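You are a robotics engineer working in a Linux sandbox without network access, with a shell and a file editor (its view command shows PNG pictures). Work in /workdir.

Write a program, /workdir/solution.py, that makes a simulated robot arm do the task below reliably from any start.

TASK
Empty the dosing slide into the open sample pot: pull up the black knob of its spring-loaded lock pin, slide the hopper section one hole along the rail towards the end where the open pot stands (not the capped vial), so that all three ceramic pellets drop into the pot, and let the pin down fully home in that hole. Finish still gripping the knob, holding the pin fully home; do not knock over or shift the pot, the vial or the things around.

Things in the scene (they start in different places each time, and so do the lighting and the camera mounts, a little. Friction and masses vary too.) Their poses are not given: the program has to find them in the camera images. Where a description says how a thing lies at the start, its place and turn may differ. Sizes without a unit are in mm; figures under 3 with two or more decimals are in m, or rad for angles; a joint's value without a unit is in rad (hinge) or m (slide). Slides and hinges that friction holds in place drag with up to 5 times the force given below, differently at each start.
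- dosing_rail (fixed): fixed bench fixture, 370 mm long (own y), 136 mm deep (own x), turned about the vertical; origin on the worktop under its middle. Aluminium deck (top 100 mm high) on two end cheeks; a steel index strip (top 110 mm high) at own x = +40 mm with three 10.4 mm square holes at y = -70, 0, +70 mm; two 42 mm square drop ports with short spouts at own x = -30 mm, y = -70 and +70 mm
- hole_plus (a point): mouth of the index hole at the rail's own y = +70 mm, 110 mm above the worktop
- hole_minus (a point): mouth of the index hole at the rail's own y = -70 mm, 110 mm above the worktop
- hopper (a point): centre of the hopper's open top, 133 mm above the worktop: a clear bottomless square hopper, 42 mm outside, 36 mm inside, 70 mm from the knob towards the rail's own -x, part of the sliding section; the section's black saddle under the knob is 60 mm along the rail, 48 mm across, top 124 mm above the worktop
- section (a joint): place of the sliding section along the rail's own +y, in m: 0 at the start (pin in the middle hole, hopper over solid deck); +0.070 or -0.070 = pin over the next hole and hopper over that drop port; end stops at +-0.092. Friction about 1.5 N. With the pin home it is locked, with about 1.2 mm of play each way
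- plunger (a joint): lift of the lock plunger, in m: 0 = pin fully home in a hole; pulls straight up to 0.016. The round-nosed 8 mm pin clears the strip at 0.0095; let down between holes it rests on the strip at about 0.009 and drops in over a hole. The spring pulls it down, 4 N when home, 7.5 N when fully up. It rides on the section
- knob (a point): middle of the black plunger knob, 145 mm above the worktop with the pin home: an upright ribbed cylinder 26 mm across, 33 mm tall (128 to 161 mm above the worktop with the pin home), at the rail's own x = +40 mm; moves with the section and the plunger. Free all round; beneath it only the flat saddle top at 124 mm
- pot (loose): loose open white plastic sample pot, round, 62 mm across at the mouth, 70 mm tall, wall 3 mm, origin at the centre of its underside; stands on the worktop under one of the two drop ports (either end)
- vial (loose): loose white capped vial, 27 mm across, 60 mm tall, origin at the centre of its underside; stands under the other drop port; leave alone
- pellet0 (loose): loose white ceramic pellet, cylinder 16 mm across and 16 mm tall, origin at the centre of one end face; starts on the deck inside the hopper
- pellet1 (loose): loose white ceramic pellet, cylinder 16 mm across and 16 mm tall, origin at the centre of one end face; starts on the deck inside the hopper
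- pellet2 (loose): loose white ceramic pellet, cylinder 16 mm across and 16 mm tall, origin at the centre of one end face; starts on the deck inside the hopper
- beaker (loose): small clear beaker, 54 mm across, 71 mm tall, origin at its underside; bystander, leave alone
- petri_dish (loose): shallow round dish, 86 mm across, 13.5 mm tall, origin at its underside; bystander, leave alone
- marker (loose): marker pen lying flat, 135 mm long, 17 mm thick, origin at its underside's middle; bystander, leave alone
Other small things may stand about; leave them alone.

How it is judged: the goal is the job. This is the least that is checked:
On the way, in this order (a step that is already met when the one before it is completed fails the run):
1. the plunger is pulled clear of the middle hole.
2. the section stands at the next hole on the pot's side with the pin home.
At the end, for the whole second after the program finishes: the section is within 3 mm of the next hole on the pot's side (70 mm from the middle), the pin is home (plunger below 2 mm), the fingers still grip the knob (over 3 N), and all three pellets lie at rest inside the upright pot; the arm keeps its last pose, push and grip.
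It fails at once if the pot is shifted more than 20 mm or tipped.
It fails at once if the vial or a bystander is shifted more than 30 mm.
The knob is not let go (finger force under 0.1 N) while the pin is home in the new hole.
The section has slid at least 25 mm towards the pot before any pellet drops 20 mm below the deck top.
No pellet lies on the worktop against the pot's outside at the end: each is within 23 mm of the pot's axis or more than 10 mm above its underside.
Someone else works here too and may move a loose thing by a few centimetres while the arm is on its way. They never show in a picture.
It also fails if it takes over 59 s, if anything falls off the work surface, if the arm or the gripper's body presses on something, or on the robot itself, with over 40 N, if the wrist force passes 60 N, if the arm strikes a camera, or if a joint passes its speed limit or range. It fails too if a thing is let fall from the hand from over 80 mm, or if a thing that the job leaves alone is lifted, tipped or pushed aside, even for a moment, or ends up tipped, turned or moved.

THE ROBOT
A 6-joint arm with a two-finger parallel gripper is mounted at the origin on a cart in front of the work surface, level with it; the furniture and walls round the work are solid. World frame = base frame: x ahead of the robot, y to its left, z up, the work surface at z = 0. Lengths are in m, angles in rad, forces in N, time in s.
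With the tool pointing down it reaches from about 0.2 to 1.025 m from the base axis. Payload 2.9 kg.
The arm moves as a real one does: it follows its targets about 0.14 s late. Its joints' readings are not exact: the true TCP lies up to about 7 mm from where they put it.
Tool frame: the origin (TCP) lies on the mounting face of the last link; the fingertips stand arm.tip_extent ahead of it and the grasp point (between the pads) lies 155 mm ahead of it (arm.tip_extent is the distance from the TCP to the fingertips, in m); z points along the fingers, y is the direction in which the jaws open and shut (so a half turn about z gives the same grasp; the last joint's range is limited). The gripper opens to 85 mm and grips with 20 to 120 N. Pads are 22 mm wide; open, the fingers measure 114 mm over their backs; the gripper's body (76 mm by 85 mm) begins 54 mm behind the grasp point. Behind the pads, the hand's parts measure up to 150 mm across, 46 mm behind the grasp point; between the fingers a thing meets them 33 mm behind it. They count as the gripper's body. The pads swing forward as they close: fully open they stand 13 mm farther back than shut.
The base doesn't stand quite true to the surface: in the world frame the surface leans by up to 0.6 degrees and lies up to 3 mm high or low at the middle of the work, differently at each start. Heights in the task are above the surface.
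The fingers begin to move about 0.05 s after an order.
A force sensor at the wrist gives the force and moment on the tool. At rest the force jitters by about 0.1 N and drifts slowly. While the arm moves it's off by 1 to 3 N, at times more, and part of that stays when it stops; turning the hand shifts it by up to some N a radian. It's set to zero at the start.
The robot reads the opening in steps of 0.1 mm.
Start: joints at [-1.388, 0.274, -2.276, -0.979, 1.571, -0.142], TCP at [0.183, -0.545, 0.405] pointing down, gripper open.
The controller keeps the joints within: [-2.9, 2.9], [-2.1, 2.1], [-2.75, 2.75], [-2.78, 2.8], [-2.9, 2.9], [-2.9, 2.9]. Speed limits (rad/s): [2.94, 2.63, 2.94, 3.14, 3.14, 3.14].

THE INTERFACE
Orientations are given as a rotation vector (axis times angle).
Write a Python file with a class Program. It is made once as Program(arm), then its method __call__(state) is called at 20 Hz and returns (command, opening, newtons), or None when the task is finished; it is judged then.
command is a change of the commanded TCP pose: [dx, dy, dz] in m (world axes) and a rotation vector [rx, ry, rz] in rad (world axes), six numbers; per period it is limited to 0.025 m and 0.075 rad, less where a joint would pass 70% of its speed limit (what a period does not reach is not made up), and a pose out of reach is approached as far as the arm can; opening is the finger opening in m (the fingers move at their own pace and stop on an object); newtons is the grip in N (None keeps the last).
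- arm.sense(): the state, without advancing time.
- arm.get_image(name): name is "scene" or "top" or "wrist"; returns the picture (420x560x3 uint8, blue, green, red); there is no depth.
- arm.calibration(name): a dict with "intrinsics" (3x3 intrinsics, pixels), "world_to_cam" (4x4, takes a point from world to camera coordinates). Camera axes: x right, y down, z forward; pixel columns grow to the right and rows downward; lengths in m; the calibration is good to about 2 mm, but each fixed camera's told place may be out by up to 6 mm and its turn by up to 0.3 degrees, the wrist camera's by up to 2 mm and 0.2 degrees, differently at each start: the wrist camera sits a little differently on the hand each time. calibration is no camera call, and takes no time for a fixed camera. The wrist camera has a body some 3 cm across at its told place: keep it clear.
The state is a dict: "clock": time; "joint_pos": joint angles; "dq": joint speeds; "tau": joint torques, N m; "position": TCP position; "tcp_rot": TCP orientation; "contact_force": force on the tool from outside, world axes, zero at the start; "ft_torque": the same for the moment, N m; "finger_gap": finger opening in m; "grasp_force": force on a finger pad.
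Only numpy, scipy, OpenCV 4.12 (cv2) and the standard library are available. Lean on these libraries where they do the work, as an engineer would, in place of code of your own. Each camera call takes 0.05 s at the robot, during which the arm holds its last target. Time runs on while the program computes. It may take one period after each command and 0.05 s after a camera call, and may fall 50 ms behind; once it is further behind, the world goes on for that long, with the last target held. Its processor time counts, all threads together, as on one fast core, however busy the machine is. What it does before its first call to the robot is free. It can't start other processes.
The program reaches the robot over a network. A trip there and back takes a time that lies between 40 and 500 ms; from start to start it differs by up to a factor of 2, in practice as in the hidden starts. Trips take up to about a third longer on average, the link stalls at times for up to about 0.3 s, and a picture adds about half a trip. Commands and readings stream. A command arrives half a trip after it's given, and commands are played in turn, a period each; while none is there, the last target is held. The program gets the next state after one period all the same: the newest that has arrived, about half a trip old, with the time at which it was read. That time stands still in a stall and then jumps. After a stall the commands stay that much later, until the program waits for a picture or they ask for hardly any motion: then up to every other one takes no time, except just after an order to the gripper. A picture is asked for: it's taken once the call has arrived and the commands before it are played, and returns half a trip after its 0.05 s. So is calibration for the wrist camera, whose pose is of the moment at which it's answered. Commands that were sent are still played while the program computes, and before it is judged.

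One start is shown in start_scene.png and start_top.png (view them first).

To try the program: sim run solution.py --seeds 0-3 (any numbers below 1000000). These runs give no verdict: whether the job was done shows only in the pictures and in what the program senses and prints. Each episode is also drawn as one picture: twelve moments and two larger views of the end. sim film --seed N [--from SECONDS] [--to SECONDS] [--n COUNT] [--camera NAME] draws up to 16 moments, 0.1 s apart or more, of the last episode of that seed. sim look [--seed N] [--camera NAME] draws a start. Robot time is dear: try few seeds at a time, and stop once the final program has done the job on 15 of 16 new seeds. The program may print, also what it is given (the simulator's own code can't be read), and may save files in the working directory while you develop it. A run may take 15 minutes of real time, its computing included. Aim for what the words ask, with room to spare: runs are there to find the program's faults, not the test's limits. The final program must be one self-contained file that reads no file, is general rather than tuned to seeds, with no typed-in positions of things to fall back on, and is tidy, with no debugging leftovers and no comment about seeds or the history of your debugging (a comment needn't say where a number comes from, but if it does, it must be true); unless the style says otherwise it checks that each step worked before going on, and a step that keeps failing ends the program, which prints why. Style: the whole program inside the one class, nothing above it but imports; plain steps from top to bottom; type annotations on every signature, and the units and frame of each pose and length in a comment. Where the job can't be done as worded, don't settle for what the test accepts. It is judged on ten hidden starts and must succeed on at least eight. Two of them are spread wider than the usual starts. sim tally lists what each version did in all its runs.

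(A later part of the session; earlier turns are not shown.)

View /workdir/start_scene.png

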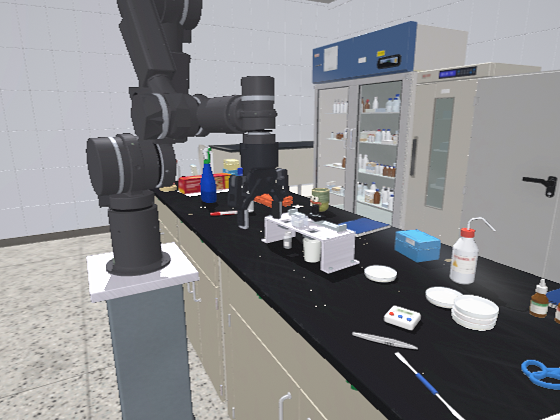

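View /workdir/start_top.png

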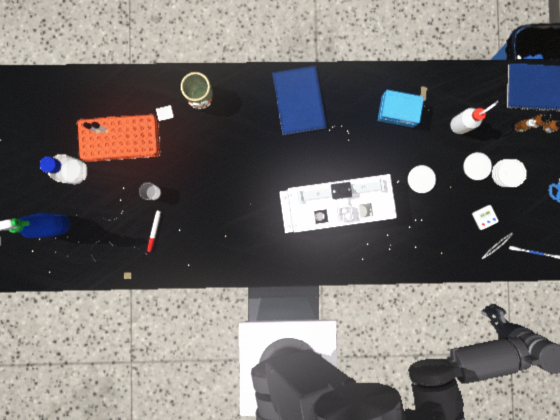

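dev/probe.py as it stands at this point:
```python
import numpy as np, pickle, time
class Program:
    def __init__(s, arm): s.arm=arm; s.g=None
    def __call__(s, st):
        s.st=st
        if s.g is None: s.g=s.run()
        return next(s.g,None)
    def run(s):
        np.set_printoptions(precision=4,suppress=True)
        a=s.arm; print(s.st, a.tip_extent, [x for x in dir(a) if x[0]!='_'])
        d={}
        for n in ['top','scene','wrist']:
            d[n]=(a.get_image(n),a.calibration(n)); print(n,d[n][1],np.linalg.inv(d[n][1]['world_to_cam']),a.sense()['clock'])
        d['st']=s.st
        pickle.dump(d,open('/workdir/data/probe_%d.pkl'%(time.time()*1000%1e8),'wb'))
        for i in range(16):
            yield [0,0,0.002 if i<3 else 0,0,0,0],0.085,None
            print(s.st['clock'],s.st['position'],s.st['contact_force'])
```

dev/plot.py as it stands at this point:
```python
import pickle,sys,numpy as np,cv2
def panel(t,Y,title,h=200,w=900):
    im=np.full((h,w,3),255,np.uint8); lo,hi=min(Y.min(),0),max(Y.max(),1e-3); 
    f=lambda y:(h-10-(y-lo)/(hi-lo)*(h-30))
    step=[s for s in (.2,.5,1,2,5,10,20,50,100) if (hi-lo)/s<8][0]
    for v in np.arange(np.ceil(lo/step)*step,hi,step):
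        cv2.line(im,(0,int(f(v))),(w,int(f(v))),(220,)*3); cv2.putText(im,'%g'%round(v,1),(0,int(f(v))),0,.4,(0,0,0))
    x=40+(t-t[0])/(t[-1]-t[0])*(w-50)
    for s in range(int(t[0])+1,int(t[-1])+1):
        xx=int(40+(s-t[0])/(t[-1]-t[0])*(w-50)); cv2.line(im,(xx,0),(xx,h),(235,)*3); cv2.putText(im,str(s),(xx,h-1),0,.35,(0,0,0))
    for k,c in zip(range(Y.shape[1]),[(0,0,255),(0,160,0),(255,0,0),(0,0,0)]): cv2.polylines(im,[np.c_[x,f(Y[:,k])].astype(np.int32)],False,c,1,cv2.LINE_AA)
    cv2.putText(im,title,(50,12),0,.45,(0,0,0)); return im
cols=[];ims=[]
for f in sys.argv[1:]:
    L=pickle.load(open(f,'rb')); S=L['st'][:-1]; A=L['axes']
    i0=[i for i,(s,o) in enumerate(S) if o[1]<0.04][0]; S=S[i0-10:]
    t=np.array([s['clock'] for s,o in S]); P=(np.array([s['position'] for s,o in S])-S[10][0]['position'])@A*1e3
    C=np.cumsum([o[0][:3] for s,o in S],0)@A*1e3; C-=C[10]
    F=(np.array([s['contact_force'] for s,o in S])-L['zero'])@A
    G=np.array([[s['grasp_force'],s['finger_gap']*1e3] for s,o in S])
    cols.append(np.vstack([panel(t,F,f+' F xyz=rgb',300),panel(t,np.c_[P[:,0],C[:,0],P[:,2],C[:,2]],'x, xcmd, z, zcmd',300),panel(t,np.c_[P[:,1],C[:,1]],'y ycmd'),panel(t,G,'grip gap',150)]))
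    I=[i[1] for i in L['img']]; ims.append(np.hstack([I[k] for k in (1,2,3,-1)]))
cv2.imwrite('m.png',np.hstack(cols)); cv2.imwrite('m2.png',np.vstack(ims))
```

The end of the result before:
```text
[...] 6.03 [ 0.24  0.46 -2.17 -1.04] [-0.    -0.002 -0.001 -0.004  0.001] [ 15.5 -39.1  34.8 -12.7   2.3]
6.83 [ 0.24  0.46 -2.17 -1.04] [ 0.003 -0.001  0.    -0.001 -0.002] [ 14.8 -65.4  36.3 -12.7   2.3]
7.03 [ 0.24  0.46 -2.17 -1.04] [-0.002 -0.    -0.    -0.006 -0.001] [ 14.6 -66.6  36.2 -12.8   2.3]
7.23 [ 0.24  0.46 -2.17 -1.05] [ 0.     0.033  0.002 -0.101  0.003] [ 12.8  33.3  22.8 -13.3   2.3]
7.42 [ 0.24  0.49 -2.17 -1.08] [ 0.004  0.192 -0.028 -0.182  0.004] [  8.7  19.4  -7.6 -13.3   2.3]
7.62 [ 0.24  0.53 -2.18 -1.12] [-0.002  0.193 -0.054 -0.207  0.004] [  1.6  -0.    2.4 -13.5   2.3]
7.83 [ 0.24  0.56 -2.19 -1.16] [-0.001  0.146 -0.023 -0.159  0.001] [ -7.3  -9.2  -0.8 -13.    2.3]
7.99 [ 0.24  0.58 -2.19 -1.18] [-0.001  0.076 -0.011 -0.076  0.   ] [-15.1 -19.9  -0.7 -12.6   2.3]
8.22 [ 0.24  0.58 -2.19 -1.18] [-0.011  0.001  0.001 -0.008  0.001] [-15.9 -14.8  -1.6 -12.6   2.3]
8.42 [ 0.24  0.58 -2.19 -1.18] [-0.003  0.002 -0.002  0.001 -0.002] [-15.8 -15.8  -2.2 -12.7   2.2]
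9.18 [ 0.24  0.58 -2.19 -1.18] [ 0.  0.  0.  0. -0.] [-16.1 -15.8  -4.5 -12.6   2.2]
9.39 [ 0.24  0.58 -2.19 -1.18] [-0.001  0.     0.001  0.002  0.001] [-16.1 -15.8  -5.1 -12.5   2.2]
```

```bash
cd /workdir; cat > dev/dyn.py <<'E'
import pickle,glob,sys,numpy as np,cv2
from scipy.spatial.transform import Rotation as R
from scipy.optimize import least_squares
np.set_printoptions(precision=2,suppress=True,linewidth=200)
AX=np.array([[0,0,1],[0,1,0],[0,-1,0],[0,1,0],[0,0,1],[1,0,0.]])
def fk(q,AX=AX):
    links=[(0,0,.3215),(0,0,.458),(0,0,.3667),(0,.0815,.2405),(0,0,0),(0,0,0)]
    M=np.eye(3);p=np.zeros(3);ax=[];o=[]
    for a,l,t in zip(AX,links,q):
        ax.append(M@a);o.append(p);M=M@R.from_rotvec(a*t).as_matrix();p=p+M@l
    return p,M,np.array(ax),np.array(o)
L=[pickle.load(open(f,'rb')) for f in sorted(glob.glob('data/run_*'))]
s=L[0]['st'][0][0]
for a5 in (1,-1):
  for a6 in ([0,1,0],[0,-1,0]):
    A=AX.copy();A[4]*=a5;A[5]=a6
    for s in (L[0]['st'][0][0],L[0]['st'][400][0]):
        p,M,_,_=fk(s['joint_pos'],A); print(a5,a6,M.T@(s['position']-p)*1e3,(M.T@R.from_rotvec(s['tcp_rot']).as_matrix()).ravel())
E
python3 dev/dyn.py
```

```text
1 [0, 1, 0] [  0.04 -53.41   0.16] [ 0.28 -0.96 -0.    0.    0.   -1.    0.96  0.28  0.  ]
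1 [0, 1, 0] [  0.03 -53.42   0.17] [ 0.11 -0.99  0.   -0.   -0.   -1.    0.99  0.11 -0.  ]
1 [0, -1, 0] [ -0.   -53.41   0.16] [ 0. -1. -0.  0.  0. -1.  1.  0.  0.]
1 [0, -1, 0] [  0.01 -53.42   0.17] [ 0. -1.  0. -0. -0. -1.  1.  0. -0.]
-1 [0, 1, 0] [ 0.   53.41  0.16] [ 0.  1.  0.  0. -0.  1.  1.  0. -0.]
-1 [0, 1, 0] [-1.77 53.39  0.27] [ 0.    1.   -0.03 -0.    0.03  1.    1.    0.    0.  ]
-1 [0, -1, 0] [-0.04 53.41  0.16] [-0.28  0.96  0.    0.   -0.    1.    0.96  0.28  0.  ]
-1 [0, -1, 0] [-1.79 53.39  0.08] [-0.11  0.99 -0.03 -0.    0.03  1.    0.99  0.11 -0.  ]
```

```bash
cd /workdir; cat > dev/dyn.py <<'E'
import pickle,glob,sys,numpy as np,cv2
from scipy.spatial.transform import Rotation as R
np.set_printoptions(precision=2,suppress=True,linewidth=200)
AX=np.array([[0,0,1],[0,1,0],[0,-1,0],[0,1,0],[0,0,1],[0,-1,0.]])
TOOL=np.array([[0,-1,0],[0,0,-1],[1,0,0.]])
def fk(q):
    links=[(0,0,.3215),(0,0,.458),(0,0,.3667),(0,.0815,.2406),(0,0,0),(0,-.0534,0)]
    M=np.eye(3);p=np.zeros(3);ax=[];o=[]
    for a,l,t in zip(AX,links,q):
        ax.append(M@a);o.append(p);M=M@R.from_rotvec(a*t).as_matrix();p=p+M@l
    ax=np.array(ax)
    return p,M@TOOL,np.vstack([np.cross(ax,p-np.array(o)).T,ax.T])
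def series(f):
    L=pickle.load(open(f,'rb'));S=L['st'][:-1]
    q=np.array([-1.388,0.274,-2.276,-0.979,1.571,-0.142]);p,M,_=fk(q);out=[]
    for s,o in S:
        p=p+o[0][:3];M=R.from_rotvec(o[0][3:]).as_matrix()@M
        for _ in range(3):
            pp,MM,J=fk(q);q=q+np.linalg.solve(J,np.r_[p-pp,R.from_matrix(M@MM.T).as_rotvec()])
        J=fk(s['joint_pos'])[2]
        out.append(np.r_[s['clock'],q,s['joint_pos'],s['dq'],s['tau'],J.T@np.r_[s['contact_force'],s['ft_torque']],s['contact_force']])
    return np.array(out)
if __name__=='__main__':
  for f in sorted(glob.glob('data/run_*'))[:2]:
    D=series(f); print(f)
    for i in range(30,len(D)-1):
        if D[i+1,0]-D[i,0]>0.42 or i==len(D)-2:
            d=D[i];print('%.1f'%d[0],'err',(d[1:7]-d[7:13])*1e3,'tau',d[19:25],'ext',d[25:31],d[31:])
  D=[series(f) for f in sorted(glob.glob('data/run_*'))]
  X=[];Y=[]
  for d in D:
    from scipy.ndimage import gaussian_filter1d as G
    v=G(d[:,13:19],1.5,axis=0); acc=np.gradient(v,axis=0)/.05
    X.append(np.c_[d,v,acc])
  X=np.vstack(X); q=X[:,7:13];v=X[:,34:40];acc=X[:,40:];T=X[:,19:25]+X[:,25:31]
  a2=q[:,1];a3=a2-q[:,2];a4=a3+q[:,3]
  for j in range(6):
    m=(abs(v[:,j])>0.008)&(abs(acc).max(1)<.4)&(abs(v).max(1)<.3)
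    B=[np.sign(v[:,j]),v[:,j],acc[:,j],np.ones(len(v))]+([np.sin(a2),np.sin(a3)] if j==1 else [np.sin(a3)] if j==2 else [])
    B=np.array(B).T[m]
    if m.sum()>8:
        x=np.linalg.lstsq(B,T[m,j],rcond=None)[0];print(j,m.sum(),(v[m,j]>0).sum(),x,np.std(B@x-T[m,j]))
E
python3 dev/dyn.py
```

```text
data/run_9221634616.pkl
3.2 err [ 0.94  3.58  0.96 -2.    0.08  0.49] tau [12.06 15.01 38.12  0.02 -0.57  1.85] ext [-0.12  0.02  0.04 -0.01 -0.01 -0.  ] [ 0.07 -0.23 -0.03]
5.3 err [ 0.35 -0.69  0.36 -1.16  0.55 -0.06] tau [-16.13 -68.33  33.81 -12.72   2.26  -1.85] ext [ 0.01 -0.02  0.04 -0.01 -0.01 -0.01] [0.06 0.   0.06]
7.6 err [0.89 0.28 0.28 0.17 0.23 0.43] tau [-11.56 -15.93  -5.45 -12.71   2.27  -1.85] ext [ 0.06 -0.11 -0.03 -0.03 -0.02  0.01] [-0.19  0.14  0.19]
9.6 err [ 0.88  0.32  1.29  1.36 -0.26  0.44] tau [ -3.42 -18.62  -5.   -10.74   1.96  -1.85] ext [-0.39 -3.21  0.1  -0.77 -0.32  0.01] [-3.94 -0.09  6.92]
11.3 err [ 0.8   1.05  3.62  3.06 -0.3   0.31] tau [ -3.99 -11.96   5.62  -7.49   1.96  -1.9 ] ext [-0.46 -3.23  0.09 -0.77 -0.31  0.03] [-4.   -0.17  6.97]
12.9 err [ 0.87  0.45  1.08  1.03 -0.29  0.41] tau [ -3.42 -18.63  -5.   -10.74   1.95  -1.85] ext [-0.4  -3.25  0.11 -0.78 -0.3   0.01] [-3.97 -0.11  7.01]
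14.5 err [ 0.89  1.72  1.39  1.77 -0.31  0.43] tau [ -2.04   4.91  -2.02 -10.48   1.76  -1.85] ext [-0.07 -8.05  0.15 -1.84 -0.39  0.02] [-9.51  1.28 17.61]
17.8 err [  0.89 -10.09   4.4   11.76  -0.29   0.36] tau [ -2.04 -96.01  12.21   6.16   1.77  -1.85] ext [-3.69 -3.36 19.05 -7.24 -0.3  -0.02] [ 33.77 -11.37  -6.69]
23.2 err [ -2.59 -10.02  -0.68   1.73  -4.98   0.44] tau [-18.04 -94.09  -8.95 -10.26  -0.84  -1.84] ext [ 1.61  0.88  5.81 -1.79  1.11 -0.02] [14.06 -0.8  -6.29]
26.9 err [ 0.35  0.57  0.92  0.19 -1.48  0.47] tau [-19.28  -0.66  -0.47 -14.4   -3.25  -1.82] ext [ 2.89  0.89 -4.63  1.78  1.   -0.08] [-6.23  6.83  1.79]
data/run_9221637241.pkl
4.0 err [ 1.17  3.24  1.54 -1.03  0.3   0.43] tau [18.05  9.38 38.99  0.01  0.09 -1.85] ext [ 0.69  0.09 -0.03  0.03  0.07 -0.02] [-0.17  1.17 -0.13]
6.2 err [ 0.23  0.22  0.64 -0.6   0.39  0.66] tau [ 15.35 -43.51  35.07 -12.73   2.26   1.86] ext [ 0.54 -0.03  0.14 -0.04  0.05 -0.01] [0.07 0.94 0.06]
8.6 err [ 0.27  0.44  0.53  0.46  0.22 -0.13] tau [-16.03 -15.84  -2.66 -12.71   2.24   0.95] ext [ 0.59 -0.09  0.16 -0.05  0.05 -0.02] [0.04 0.99 0.13]
10.6 err [ 0.42  0.53  0.74  1.55  0.13 -0.14] tau [-15.66 -15.85  -5.65 -10.91   2.21   0.23] ext [ 1.15 -4.51  0.27 -0.82  0.12  0.01] [-5.23 -0.07  9.1 ]
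12.2 err [0.68 1.36 3.19 3.19 0.15 0.09] tau [-14.41  -7.55   5.46  -7.78   2.21   0.35] ext [ 1.12 -4.55  0.3  -0.84  0.09  0.02] [-5.2  -0.09  9.16]
13.9 err [ 0.37  0.65  0.52  1.24  0.13 -0.16] tau [-15.65 -15.85  -5.66 -10.91   2.2    0.23] ext [ 1.2  -4.53  0.29 -0.83  0.13  0.01] [-5.21  0.03  9.11]
15.5 err [ 0.37  1.98  1.27  2.3   0.15 -0.16] tau [-15.49   2.95  -1.9   -9.57   2.2    0.18] ext [  1.36 -10.28   3.03  -2.78   0.18   0.01] [-6.59 -0.23 18.89]
18.9 err [  0.42 -10.21   4.38  12.43   0.17  -0.2 ] tau [ -15.5  -100.67   12.54    7.27    2.2     0.18] ext [-1.97 -4.14 21.39 -8.53  0.31 -0.05] [38.82 11.74 -6.41]
24.3 err [ -1.12  -2.25   7.23  10.5  -12.33  -5.05] tau [-22.15 -32.7   23.27   4.46  -4.86  -1.85] ext [ 6.43 -0.25 11.65 -4.28  2.87 -0.07] [22.9  16.77 -7.15]
28.0 err [ 1.57  1.85  2.84  2.74 -4.82 -5.07] tau [-10.53   1.44   5.16  -8.77  -0.73  -1.85] ext [-3.61 -7.66  7.62 -3.93 -1.46 -0.06] [ 7.35 -4.06 10.24]
0 149 3 [14.24 22.51  4.92 -1.68] 0.7338143252422208
1 144 93 [ 50.28  44.66  42.98  -5.85 -71.27 -30.19] 3.1645699362018616
2 66 11 [13.59 91.08 16.87 -2.46 47.79] 1.5650629584809783
3 180 61 [ 6.02  2.78  1.31 -6.87] 0.3084105916175708
4 28 17 [ 2.06 33.94  0.07  0.18] 0.320808451019358
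5 148 4 [ 1.92 -0.4   0.88 -0.02] 0.049491507497368845
```

```bash
cd /workdir; cat > dev/fr.py <<'E'
import sys;sys.path.insert(0,'dev')
from dyn import *
from scipy.ndimage import gaussian_filter1d as G
from scipy.optimize import least_squares
X=[]
for f in sorted(glob.glob('data/run_*')):
    d=series(f); d=d[np.r_[True,np.diff(d[:,0])>0]]; v=G(d[:,13:19],1.2,axis=0); acc=np.gradient(v,d[:,0],axis=0)
    X.append(np.c_[d,v,acc])
X=np.vstack(X); q=X[:,7:13];v=X[:,34:40];acc=X[:,40:];T=X[:,19:25]+X[:,25:31]
a2=q[:,1];a3=a2-q[:,2];a4=a3+q[:,3]
M=[(abs(v[:,j])>0.006)&(abs(X[:,13+j])>0.005)&(abs(acc).max(1)<.35)&(abs(v).max(1)<.3) for j in range(6)]
def model(p):
    g4=-p[2]*np.sin(a4);g3=p[1]*np.sin(a3)-g4;g2=-p[0]*np.sin(a2)-g3
    g=np.c_[0*g2,g2,g3,g4,0*g2,0*g2]
    return g+np.sign(v)*(p[3:9]+p[9]*abs(g))+v*p[10:16]+acc*p[16:22]
r=least_squares(lambda p:np.concatenate([(model(p)-T)[M[j],j]/[1,3,1.5,.3,.1,.1][j] for j in range(6)]),np.r_[70,45,6.5,15,40,20,6,2,2,0,np.zeros(12)],loss='soft_l1')
print(r.x[:3],r.x[3:9],r.x[9],r.x[10:16],r.x[16:])
e=model(r.x)-T
for j in range(6):
    for s in(1,-1):
        m=M[j]&(v[:,j]*s>0)
        if m.any():print(j,s,m.sum(),np.percentile(e[m,j],[10,50,90]))
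E
python3 dev/fr.py
```

```text
[72.12 24.93  6.9 ] [15.99 49.12 16.92  5.79  1.86  1.9 ] 0.023035344660538793 [20.72 43.44 18.82  2.94 47.85  0.82] [11.76 35.01 15.56  1.3   0.26  0.43]
0 -1 157 [-0.54 -0.02  0.65]
1 1 84 [-1.59 -0.09  1.57]
1 -1 60 [-2.01  0.03  2.  ]
2 1 41 [-0.68  0.03  0.45]
2 -1 61 [-0.46 -0.08  0.57]
3 1 86 [-0.71  0.07  0.23]
3 -1 115 [-0.22 -0.02  0.24]
4 1 17 [-0.36 -0.05  0.1 ]
4 -1 14 [-0.7  -0.29  0.21]
5 1 4 [0.03 0.05 0.05]
5 -1 145 [-0.04 -0.    0.04]
```

```bash
cd /workdir; cat > solution.py <<'E'
from collections.abc import Generator
from typing import Any

import cv2
import numpy as np
from scipy.ndimage import map_coordinates
from scipy.optimize import least_squares
from scipy.spatial.transform import Rotation


class Program:
    """Empties the dosing slide into the open pot; `job` lists the steps.

    Units are m, rad, N and s unless marked. "World" is the base frame as the joint readings give
    it. "Rail" has its origin on the worktop under the rail's middle, x towards the knob, y along
    the rail and z up. A rail pose is six numbers: the world position of the rail point
    (0, 0, DECK_TOP), then the rail's roll, pitch and yaw about the world axes.
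    """

    Order = tuple[list[float], float, float]  # TCP step (m, rad; world), opening (m), grip (N)
    Step = Generator[Order, None, Any]
    View = tuple[np.ndarray, np.ndarray]  # grey picture, 3x4 matrix from world (m) to pixels
    Edge = tuple[tuple, tuple, tuple]  # two ends (m, rail), direction of the dark side (rail)

    # The fixture (m, rail). The deck's outline was measured in wrist pictures.
    DECK_TOP, DECK_NEAR, DECK_FAR, DECK_END = 0.100, -0.066, 0.070, 0.160
    SADDLE_TOP, SADDLE_HALF_X, SADDLE_HALF_Y = 0.124, 0.024, 0.030
    KNOB_X, KNOB_WIDTH = 0.040, 0.026
    PORT_X, HOLE_PITCH = -0.030, 0.070

    # The hand points down, its jaws close along the rail and its camera is on the rail's +x side.
    SURVEY = (0.0, 0.0, 0.430)  # TCP (m, rail) from where the whole deck and both ports show
    HOVER = (KNOB_X, 0.0, 0.360)  # TCP (m, rail) with the fingertips just above the knob
    FINGERTIP_Z = 0.134  # fingertips when gripping (m, rail)
    PAD_REACH = 0.160  # from the TCP to where the pads hold the knob (m, tool z)
    WIDE, NARROW, SHUT = 0.085, 0.050, 0.0  # finger openings (m)
    GRIP = 40.0  # N
    LIFT = 0.013  # plunger lift for sliding (m): clear of the strip, short of the top stop
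    FORCE_LIMIT = 30.0  # a move is cut short above this wrist force (N)
    PERIOD = 0.05  # s

    # The arm, fitted to its own readings. Each axis and link (m) is in its joint's frame.
    AXES = np.array([[0, 0, 1], [0, 1, 0], [0, -1, 0], [0, 1, 0], [0, 0, 1], [0, -1, 0]], float)
    LINKS = np.array([[0, 0, 0.3215], [0, 0, 0.458], [0, 0, 0.3667], [0, 0.0815, 0.2406],
                      [0, 0, 0], [0, -0.0534, 0]])
    LINK_MOMENTS = np.array([72.0, 25.0, 6.9])  # weight of upper arm, forearm, wrist (N m)
    JOINT_FRICTION = np.array([16.0, 50.0, 17.2, 6.0, 2.2, 1.85])  # N m
    SERVO_STIFFNESS = np.array([4200.0, 8500.0, 4400.0, 1650.0, 570.0, 500.0])  # N m/rad
    GRIP_STIFFNESS = 25e3  # sideways, of the gripped knob with the joints at rest (N/m)

    def __init__(self, arm: Any) -> None:
        self.arm = arm
        self.state: dict[str, Any] = {}
        self.opening = self.WIDE
        self.rail = np.zeros(6)  # rail pose, once found
        self.axes = np.eye(3)  # columns: the rail's axes, levelled (world)
        self.zero = np.zeros(3)  # wrist reading with the hand free (N, world)
        self.saddle_start = 0.0  # saddle as seen with the pin in the middle hole (m, rail y)
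        self.home_z = 0.0  # height of the pads with the pin home (m, world)
        self.grip_turn = Rotation.identity()  # the hand's orientation on gripping (world)
        self.steps = self.job()

    def __call__(self, state: dict[str, Any]) -> Order | None:
        self.state = state
        try:
            return next(self.steps, None)
        except RuntimeError as reason:
            print(f"Stopped at {state['clock']:.1f} s: {reason}")
            return None

    # ---- The job ----

    def job(self) -> Step:
        yield from self.find_rail()
        side = yield from self.find_pot_side()
        hole = side * self.HOLE_PITCH  # m, rail y
        yield from self.grip_knob()
        yield from self.pull_pin()
        yield from self.ease_off_hole(side)
        yield from self.slide_and_lock(hole)
        self.check_result(hole)

    def find_rail(self) -> Step:
        """Places the rail to within about a centimetre, from the top camera."""
        for _ in range(3):
            self.rail, score = self.match_rail(self.look("top"))
            if score > 0.5:
                return
            yield from self.settle()
        raise RuntimeError("the rail does not show in the top picture")

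    def find_pot_side(self) -> Step:
        """Returns +1 or -1 (rail y). The pot fills its port; dark bench shows round the vial."""
        for _ in range(3):
            yield from self.move_over(self.SURVEY, 0.30)
            view = self.look("wrist")
            if not self.fit_rail(view):
                continue
            plus, minus = (self.port_brightness(view, side) for side in (1, -1))
            print(f"Port brightness: {plus:.0f} at +y, {minus:.0f} at -y")
            if max(plus, minus) > 1.5 * min(plus, minus) + 10:
                return 1 if plus > minus else -1
        raise RuntimeError("cannot make out the rail with the pot under one of its ports")

    def grip_knob(self) -> Step:
        """Measures the rail from close by, goes down round the knob and closes on it."""
        for _ in range(3):
            self.opening = self.WIDE
            yield from self.move_over(self.HOVER, 0.10)
            if not self.fit_rail(self.look("wrist")):
                continue
            self.opening = self.NARROW
            yield from self.move_over((self.KNOB_X, 0.0, self.FINGERTIP_Z + self.arm.tip_extent), 0.04)
            self.saddle_start = self.saddle_place(0.0)
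            self.zero = self.state["contact_force"].copy()
            self.opening = self.SHUT
            yield from self.wait(0.6)
            yield from self.settle()
            if self.holds_knob():
                self.home_z = self.pad_point()[2]
                self.grip_turn = Rotation.from_rotvec(self.state["tcp_rot"])
                return
            self.opening = self.WIDE
            yield from self.wait(0.6)
            yield from self.settle()
        raise RuntimeError("cannot get a grip on the knob")

    def pull_pin(self) -> Step:
        """Raises the knob until the pin is clear and the spring hangs on the fingers."""
        for _ in range(5):
            yield from self.carry(None, min(self.LIFT - self.lift(), 0.007), 0.010)
            if not self.holds_knob():
                raise RuntimeError("the knob slipped out of the fingers")
            if abs(self.lift() - self.LIFT) < 0.0012 and self.force()[2] < -2.0:
                return
        raise RuntimeError("the pin does not come up")

    def ease_off_hole(self, side: int) -> Step:
        """Slides a few millimetres, past the pin's play, to prove that the section is free."""
        for _ in range(3):
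            yield from self.carry(side * 0.004, self.LIFT - self.lift(), 0.010)
            if side * self.section(side * 0.004) > 0.0025 and abs(self.force()[1]) < 18.0:
                return
            yield from self.carry(None, 0.001, 0.010)
        raise RuntimeError("the section stays locked with the pin raised")

    def slide_and_lock(self, hole: float) -> Step:
        """Slides the section to `hole` (m, rail y) and lets the pin down into it."""
        for _ in range(2):
            yield from self.slide_to(hole)
            if (yield from self.lower_pin()):
                return
            yield from self.pull_pin()
        raise RuntimeError("the pin does not go home in the new hole")

    def slide_to(self, hole: float) -> Step:
        """Slides, pin raised, until the camera shows the section at `hole` (m, rail y)."""
        for _ in range(5):
            miss = hole - self.section(self.pad_place() )
            if abs(miss) < 0.0007:
                return
            yield from self.carry(miss, self.LIFT - self.lift(), 0.018)
        if abs(hole - self.section(self.pad_place())) > 0.0015:
            raise RuntimeError("the section does not reach the hole")

    def lower_pin(self) -> Step:
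        """Lowers the knob until it pushes back; returns whether that was at the home height."""
        for _ in range(10):
            drop = np.clip(self.lift() - 0.0003, 0.0005, 0.0045)  # m
            yield from self.carry(None, -drop, 0.008)
            if self.force()[2] > 2.0:
                return self.lift() < 0.002
        return False

    def check_result(self, hole: float) -> None:
        """Confirms that the section is at `hole` (m, rail y) and the knob is still held."""
        section = self.section(hole)
        if abs(section - hole) > 0.002 or not self.holds_knob():
            raise RuntimeError(f"section at {section * 1e3:.1f} mm, grip {self.state['grasp_force']:.0f} N")
        print(f"Done: section at {section * 1e3:+.1f} mm, knob {self.lift() * 1e3:+.1f} mm from home, "
              f"pressed down with {self.force()[2]:.1f} N, gripped with {self.state['grasp_force']:.0f} N")

    # ---- Feeling ----

    def force(self) -> np.ndarray:
        """Force on the hand (N, rail axes)."""
        return (self.state["contact_force"] - self.zero) @ self.axes

    def holds_knob(self) -> bool:
        return abs(self.state["finger_gap"] - self.KNOB_WIDTH) < 0.006 and self.state["grasp_force"] > 10.0

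    def pad_point(self) -> np.ndarray:
        """The point between the pads (m, world)."""
        return self.state["position"] + Rotation.from_rotvec(self.state["tcp_rot"]).apply([0, 0, self.PAD_REACH])

    def pad_place(self) -> float:
        """Place of the pads along the rail (m, rail y)."""
        return float((self.pad_point() - self.rail[:3]) @ self.axes[:, 1])

    def lift(self) -> float:
        """Height of the gripped knob above its home (m)."""
        return float(self.pad_point()[2] - self.home_z)

    # ---- Moving ----

    def order(self, step: np.ndarray) -> Order:
        """One period's order; `step` is a TCP shift (m) and rotation vector (rad), world axes."""
        return step.tolist(), self.opening, self.GRIP

    def wait(self, seconds: float) -> Step:
        for _ in range(round(seconds / self.PERIOD)):
            yield self.order(np.zeros(6))

    def settle(self) -> Step:
        """Waits until every order has been played and the readings show the arm at rest."""
        self.arm.calibration("wrist")  # answered only after the orders sent before it
        played = self.arm.sense()["clock"]
        for _ in range(40):
            yield self.order(np.zeros(6))
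            if self.state["clock"] > played + 0.4 and np.abs(self.state["dq"]).max() < 0.008:
                return

    def ease(self, seconds: float) -> np.ndarray:
        """Progress from 0 to 1, one value a period, starting and ending gently."""
        return (1 - np.cos(np.linspace(0, np.pi, round(seconds / self.PERIOD) + 1))) / 2

    def move_over(self, place: tuple[float, float, float], speed: float) -> Step:
        """Takes the free hand's TCP to `place` (m, rail) at `speed` (m/s), swinging round the base."""
        start, goal = self.state["position"], self.to_world(self.rail, np.array(place))
        facing = Rotation.from_euler("xyz", self.rail[3:]) * Rotation.from_euler("x", np.pi)
        turn = (facing * Rotation.from_rotvec(self.state["tcp_rot"]).inv()).as_rotvec()
        progress = self.ease(max(np.linalg.norm(goal - start) / speed, np.linalg.norm(turn) / 0.6, 0.5))
        first, last = (np.array([np.hypot(x, y), np.arctan2(y, x), z]) for x, y, z in (start, goal))
        radius, bearing, height = (first + np.outer(progress, last - first)).T
        path = np.c_[radius * np.cos(bearing), radius * np.sin(bearing), height, np.outer(progress, turn)]
        for step in np.diff(path, axis=0):
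            if np.linalg.norm(self.force()) > self.FORCE_LIMIT / 2:
                raise RuntimeError("the hand ran into something")
            yield self.order(step)
        yield from self.wait(0.3)
        yield from self.settle()

    def carry(self, along: float | None, up: float, speed: float) -> Step:
        """Moves the gripped knob by `along` and `up` (m, rail y and z) at `speed` (m/s).

        It gives way to the force across the rail, and to the force along it if `along` is None.
        In contact a joint stays put until its servo overcomes its friction, so each joint's
        target is led by the angle that makes the torque it needs to move the way it must go.
        """
        give = self.force() / self.GRIP_STIFFNESS
        shift = self.axes @ [give[0], give[1] if along is None else along, up]
        hand = Rotation.from_rotvec(self.state["tcp_rot"])
        turn = (self.grip_turn * hand.inv()).as_rotvec()
        twist = np.r_[shift - np.cross(turn, hand.apply([0, 0, self.PAD_REACH])), turn]
        joints = self.state["joint_pos"].copy()
        spare = self.state["tau"] - self.weight_torques(joints)
        limit = max(self.FORCE_LIMIT, np.linalg.norm(self.force()) + 5.0)
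        lead = np.zeros(6)  # rad
        shares = np.diff(self.ease(max(np.linalg.norm(shift) / speed, 0.3)))
        for share in np.r_[np.zeros(4), shares]:
            if np.linalg.norm(self.force()) > limit:
                break
            jacobian = self.jacobian(joints)
            travel = np.linalg.solve(jacobian, twist)
            needed = (self.JOINT_FRICTION * np.clip(travel / 0.001, -1, 1) - spare) / self.SERVO_STIFFNESS
            take_up = 0.5 * (needed - lead)
            lead += take_up
            joints += travel * share
            yield self.order(jacobian @ (travel * share + take_up))
        yield from self.settle()

    def jacobian(self, joints: np.ndarray) -> np.ndarray:
        """6x6 matrix from joint steps (rad) to the TCP's shift (m) and turn (rad), world axes."""
        frame, point, axes, pivots = np.eye(3), np.zeros(3), [], []
        for axis, link, turn in zip(self.AXES, self.LINKS, Rotation.from_rotvec(self.AXES * joints[:, None]).as_matrix()):
            axes.append(frame @ axis)
            pivots.append(point)
            frame = frame @ turn
            point = point + frame @ link
        return np.c_[np.cross(axes, point - np.array(pivots)), axes].T

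    def weight_torques(self, joints: np.ndarray) -> np.ndarray:
        """Joint torques (N m) that carry the arm's weight, hand down, at `joints` (rad)."""
        upper, fore, wrist = self.LINK_MOMENTS * np.sin(np.cumsum(joints[1:4] * [1, -1, 1]))
        return np.array([0.0, -upper - fore - wrist, fore + wrist, -wrist, 0.0, 0.0])

    # ---- Seeing ----

    def look(self, camera: str) -> View:
        """A picture in which only white things are bright, and the camera's projection."""
        picture = self.arm.get_image(camera)
        told = self.arm.calibration(camera)
        projection = np.asarray(told["intrinsics"]) @ np.asarray(told["world_to_cam"])[:3]
        return picture.min(axis=2).astype(np.float32), projection

    def to_world(self, rail: np.ndarray, points: np.ndarray) -> np.ndarray:
        """World places (m) of `points` (m, rail) for the rail pose `rail`."""
        return Rotation.from_euler("xyz", rail[3:]).apply(points - [0.0, 0.0, self.DECK_TOP]) + rail[:3]

    def to_pixels(self, rail: np.ndarray, points: np.ndarray, view: View) -> np.ndarray:
        """Columns and rows of `points` (m, rail) for the rail pose `rail`."""
        rays = self.to_world(rail, points) @ view[1][:, :3].T + view[1][:, 3]
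        return rays[:, :2] / rays[:, 2:]

    def match_rail(self, view: View) -> tuple[np.ndarray, float]:
        """Best rail pose and its score (1 at most): a bright deck, dark saddle and dark surround."""
        grey, projection = view
        cell, corner = 0.004, np.array([0.0, -0.8])  # of a plan at deck height (m, world x and y)
        plan_to_world = np.array([[cell, 0, corner[0]], [0, cell, corner[1]], [0, 0, self.DECK_TOP], [0, 0, 1]])
        bright = np.clip((grey / float(np.percentile(grey, 99)) - 0.35) / 0.3, 0, 1)
        plan = cv2.warpPerspective(bright, projection @ plan_to_world, (300, 400),
                                   flags=cv2.INTER_LINEAR | cv2.WARP_INVERSE_MAP)
        half = 56  # template radius (cells)
        u, v = np.meshgrid(*[np.arange(-half, half + 1) * cell] * 2)
        matches = []
        for yaw in np.radians(np.arange(-180, 180, 2)):
            x, y = u * np.cos(yaw) + v * np.sin(yaw), v * np.cos(yaw) - u * np.sin(yaw)  # m, rail
            saddle = (abs(x - self.KNOB_X) < self.SADDLE_HALF_X) & (abs(y) < self.SADDLE_HALF_Y)
            deck = (x > self.DECK_NEAR) & (x < self.DECK_FAR) & (abs(y) < self.DECK_END) & ~saddle
            bench = (abs(x) < 0.09) & (abs(y) < 0.20) & ((abs(x) > 0.072) | (abs(y) > 0.175))
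            template = deck / deck.sum() - 0.6 * bench / bench.sum() - 0.4 * saddle / saddle.sum()
            _, score, _, at = cv2.minMaxLoc(cv2.matchTemplate(plan, template.astype(np.float32), cv2.TM_CCORR))
            matches.append((np.r_[corner + (np.array(at) + half) * cell, self.DECK_TOP, 0, 0, yaw], score))
        return max(matches, key=lambda match: match[1])

    def saddle_edges(self, place: float, from_x: float) -> list[Edge]:
        """The saddle's two ends, outwards of `from_x` (m, rail x), with it at `place` (m, rail y)."""
        return [((from_x, place + s * self.SADDLE_HALF_Y, self.SADDLE_TOP),
                 (0.060, place + s * self.SADDLE_HALF_Y, self.SADDLE_TOP), (0, -s, 0)) for s in (1, -1)]

    def find_edges(self, view: View, rail: np.ndarray, edges: list[Edge],
                   reach: int) -> tuple[np.ndarray, np.ndarray, np.ndarray]:
        """Searches `reach` pixels either side of points on `edges` for a step from bright to dark.

        Returns, for the points that have one, the point (m, rail), the step's pixel and the
        edge's normal in the picture.
        """
        points = np.vstack([np.linspace(start, end, 20) for start, end, _ in edges])
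        darkwards = np.repeat([dark for _, _, dark in edges], 20, axis=0) * 1e-3
        pixels = self.to_pixels(rail, points, view)
        along = self.to_pixels(rail, points + np.cross([0, 0, 1], darkwards), view) - pixels
        normals = np.c_[-along[:, 1], along[:, 0]] / np.linalg.norm(along, axis=1, keepdims=True)
        offsets = np.arange(-reach, reach + 0.1, 0.25)
        bright, inner, outer, dark = (
            map_coordinates(view[0], (pixels[:, None] + (offsets + gap)[:, None] * normals[:, None]).T[::-1],
                            order=1, mode="nearest").T for gap in (-1.5, -0.5, 0.5, 1.5))
        contrast = np.log((bright + 10) / (dark + 10))  # a ratio, so that it holds in shadow
        near_step = abs(offsets - offsets[contrast.argmax(axis=1), None]) <= 2
        weights = np.clip(inner - outer, 0, None) ** 2 * near_step + 1e-9
        found = pixels + normals * (weights @ offsets / weights.sum(axis=1))[:, None]
        seen = contrast.max(axis=1) > 0.35
        return points[seen], found[seen], normals[seen]

    def fit_rail(self, view: View) -> bool:
        """Fits the rail pose to the outlines of deck and saddle; keeps it only if they agree."""
        top = self.DECK_TOP
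        edges = self.saddle_edges(0.0, 0.020)
        for s in (1, -1):
            edges += [((self.DECK_FAR, s * 0.005, top), (self.DECK_FAR, s * 0.11, top), (1, 0, 0)),
                      ((self.DECK_NEAR, s * 0.035, top), (self.DECK_NEAR, s * 0.15, top), (-1, 0, 0)),
                      ((-0.06, s * self.DECK_END, top), (0.06, s * self.DECK_END, top), (0, s, 0))]
        rail = self.rail
        for reach, loss in ((20, "soft_l1"), (8, "cauchy"), (3, "cauchy")):
            points, found, normals = self.find_edges(view, rail, edges, reach)
            if len(points) < 40:
                return False

            def misses(pose: np.ndarray) -> np.ndarray:
                """Edge distances (pixels), then a mild pull towards a level rail."""
                return np.r_[((self.to_pixels(pose, points, view) - found) * normals).sum(axis=1), 30 * pose[3:5]]

            fit = least_squares(misses, rail, loss=loss, f_scale=0.5, x_scale=1e-3)
            rail = fit.x
        if np.sum(abs(fit.fun) < 1.0) < 0.6 * 20 * len(edges):
            return False
        self.rail, self.axes = rail, Rotation.from_euler("z", rail[5]).as_matrix()
        return True

    def port_brightness(self, view: View, side: int) -> float:
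        """Grey level of the darkest fifth of what shows through the port on `side` (rail y)."""
        patch = np.mgrid[-0.012:0.012:13j, -0.012:0.012:13j, 0:1].reshape(3, -1).T
        pixels = self.to_pixels(self.rail, patch + [self.PORT_X, side * self.HOLE_PITCH, 0.085], view)
        return float(np.percentile(map_coordinates(view[0], pixels.T[::-1], order=1), 20))

    def saddle_place(self, guess: float) -> float:
        """Where the wrist camera shows the saddle's middle, near `guess` (both m, rail y)."""
        for _ in range(3):
            view = self.look("wrist")
            offsets = []
            for edge in self.saddle_edges(guess, 0.046):
                points, found, normals = self.find_edges(view, self.rail, [edge], 12)
                if len(points) >= 8:
                    pixels = self.to_pixels(self.rail, points, view)
                    per_mm = self.to_pixels(self.rail, points + [0, 1e-3, 0], view) - pixels
                    offsets.append(1e-3 * np.median(((found - pixels) * normals).sum(axis=1)
                                                    / (per_mm * normals).sum(axis=1)))
            if len(offsets) == 2 and abs(offsets[0] - offsets[1]) < 0.002:
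                return guess + float(np.mean(offsets))
        raise RuntimeError("the saddle does not show where the hand is")

    def section(self, guess: float) -> float:
        """How far the section has slid from the middle hole, near `guess` (both m, rail y)."""
        return self.saddle_place(guess) - self.saddle_start
E
python3 - <<'E'
s=open('dev/wrap.txt').read()
s=s.replace("    def __call__(s, st):","""    def carry(s,along,up,speed):
        yield from super().carry(along,up,speed)
        print(' carry %.1f'%s.state['clock'],along and round(along*1e3,2),round(up*1e3,2),'-> y %.2f lift %.2f'%(s.pad_place()*1e3,s.lift()*1e3),s.force().round(1))
    def saddle_place(s,g):
        r=super().saddle_place(g); print('  saddle %.2f (guess %.2f)'%(r*1e3,g*1e3)); return r
    def fit_rail(s,v):
        r=super().fit_rail(v); print(' fit',r,s.rail); return r
    def job(s):
        yield from super().job()
        yield from s.wait(1); print(' after 1 s',s.lift(),s.force()); s.log['end']=len(s.log['st'])
        s.opening=s.WIDE; yield from s.wait(.6); yield from s.settle(); y=s.pad_place()
        yield from s.move_over((.04,y,.39),.12); yield from s.move_over((-.105,y,.39),.2); s.look('wrist')
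    def __call__(s, st):""")
open('dev/wrap.txt','w').write(s)
s=open('dev/plot.py').read()
s=s.replace("S=L['st'][:-1]","S=L['st'][:L.get('end',-1)]").replace("(1,2,3,-1)","(1,3,-2,-1)")
open('dev/plot.py','w').write(s)
E
cat > dev/off.py <<'E'
import sys,pickle,glob,numpy as np
sys.path.insert(0,'.')
from solution import Program
np.set_printoptions(precision=4,suppress=True)
for f in sorted(glob.glob('data/run_*'))[:2]:
    I=pickle.load(open(f,'rb'))['img']
    class A:
        k=0
        def get_image(s,n): return I[s.k][1]
        def calibration(s,n): return I[s.k][2]
    a=A();p=Program(a);p.rail,sc=p.match_rail(p.look('top'));print(p.rail,sc)
    for a.k in (1,2): print(p.fit_rail(p.look('wrist')),p.rail)
    for a.k,g in ((3,0),(4,0),(8,0),(9,-.068),(10,-.07)): print(p.saddle_place(g))
E
python3 dev/off.py
```

```text
[ 0.54  -0.072  0.1    0.     0.    -0.384] 0.8982810974121094
True [ 0.5317 -0.0669  0.0936  0.0118  0.0099 -0.364 ]
True [ 0.5323 -0.0676  0.0942  0.0117  0.019  -0.3599]
-0.0003412618827279961
-0.0009004995372053418
-0.0008529844576760838
-0.06752992509376592
-0.07013691008379035
[0.548  0.212  0.1    0.     0.     0.4189] 0.865216076374054
True [0.5434 0.2128 0.0947 0.0085 0.0162 0.4103]
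True [0.5441 0.212  0.0949 0.0108 0.022  0.4094]
-0.0003745614996836397
0.0008241900764584032
0.00094853055404718
-0.06469366847863711
-0.06886800929307117
```

```bash
cd /workdir; cat solution.py dev/wrap.txt > dev/t.py; sim run dev/t.py --seeds 1-2; python3 dev/plot.py $(ls data/run_* | tail -2)
```

View /workdir/m.png

View /workdir/m2.png

```text
seed 1: ran (34.83 s, 0.23 s of it while the program computed)
  peaks (forces smoothed over 0.04 s; joint_speed as a share of its limit): {'wrist_N': 18.93, 'joint_speed': 0.29}
  printed:
     fit True [0.5432 0.2132 0.0948 0.0089 0.0149 0.4108]
    Port brightness: 18 at +y, 129 at -y
     fit True [0.544  0.2119 0.095  0.0105 0.0236 0.4084]
      saddle -0.36 (guess 0.00)
     carry 12.9 None 7.0 -> y -0.63 lift 10.18 [-15.3   2.1  -6.4]
     carry 14.0 None 2.82 -> y -0.61 lift 14.99 [-6.2  0.3 -8.2]
     carry 15.2 None -1.99 -> y -0.48 lift 8.22 [13.3 -3.7 -6.5]
     carry 16.5 None 4.78 -> y -0.52 lift 12.77 [ 7.7 -2.3 -7.5]
     carry 17.7 -4.0 0.23 -> y -4.04 lift 12.95 [ 3.2  5.6 -7.6]
      saddle -2.30 (guess -4.00)
     carry 19.4 None 1.0 -> y -4.02 lift 13.67 [ 8.9  4.2 -7.7]
     carry 20.6 -4.0 -0.67 -> y -7.72 lift 12.46 [ 6.   5.7 -7.7]
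      saddle -5.96 (guess -4.00)
      saddle -5.95 (guess -7.72)
     carry 26.2 -64.4 0.54 -> y -70.65 lift 12.28 [ 2.   5.6 -7.4]
      saddle -68.82 (guess -70.65)
     carry 27.9 -1.54 0.72 -> y -70.63 lift 12.31 [ 2.   5.7 -7.4]
      saddle -68.82 (guess -70.63)
     carry 29.6 -1.54 0.69 -> y -70.63 lift 12.28 [ 2.   5.5 -7.3]
      saddle -68.82 (guess -70.63)
     carry 31.2 -1.53 0.72 -> y -70.61 lift 12.28 [ 2.   5.6 -7.4]
      saddle -68.82 (guess -70.61)
     carry 32.9 -1.54 0.72 -> y -70.63 lift 12.28 [ 2.   5.6 -7.2]
      saddle -68.82 (guess -70.63)
    Stopped at 32.9 s: the section does not reach the hole
    /workdir/data/run_9221966527.pkl
seed 2: ran (34.98 s, 0.25 s of it while the program computed)
  peaks (forces smoothed over 0.04 s; joint_speed as a share of its limit): {'wrist_N': 23.96, 'joint_speed': 0.29}
  printed:
     fit True [ 0.5317 -0.0663  0.0936  0.0119  0.0106 -0.3628]
    Port brightness: 16 at +y, 89 at -y
     fit True [ 0.5322 -0.0676  0.0942  0.0116  0.0177 -0.3593]
      saddle -0.35 (guess 0.00)
     carry 11.9 None 7.0 -> y -0.40 lift 9.45 [-14.3  -3.2  -6.9]
     carry 13.1 None 3.55 -> y -0.42 lift 14.67 [-6.7 -3.5 -7.8]
     carry 14.2 None -1.67 -> y -0.45 lift 9.02 [14.3  0.2 -6.8]
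     carry 15.4 None 3.98 -> y -0.47 lift 12.84 [ 8.  -1.4 -7.5]
     carry 16.8 -4.0 0.16 -> y -5.80 lift 15.95 [-1.   4.4 -8.4]
      saddle -5.91 (guess -4.00)
      saddle -5.91 (guess -5.80)
     carry 22.4 -64.44 -2.95 -> y -70.93 lift 13.16 [ 2.7  4.4 -7.7]
      saddle -70.87 (guess -70.93)
     carry 24.3 None -4.5 -> y -70.37 lift 6.46 [ 6.6 -2.8 -5.8]
     carry 25.8 None -4.5 -> y -69.80 lift 0.13 [ 7.9 -4.5 -4.9]
     carry 26.9 None -0.5 -> y -70.15 lift -0.48 [-10.4   2.5  20.4]
      saddle -70.10 (guess -70.00)
    Done: section at -69.8 mm, knob -0.5 mm from home, pressed down with 20.4 N, gripped with 45 N
     after 1 s -0.0004972193273111436 [-10.4906   2.579   20.4157]
    /workdir/data/run_9221963356.pkl
seed 1 drawn, picture: /workdir/pics/film_8_1.png
seed 2 drawn, picture: /workdir/pics/film_8_2.png
2 run
```

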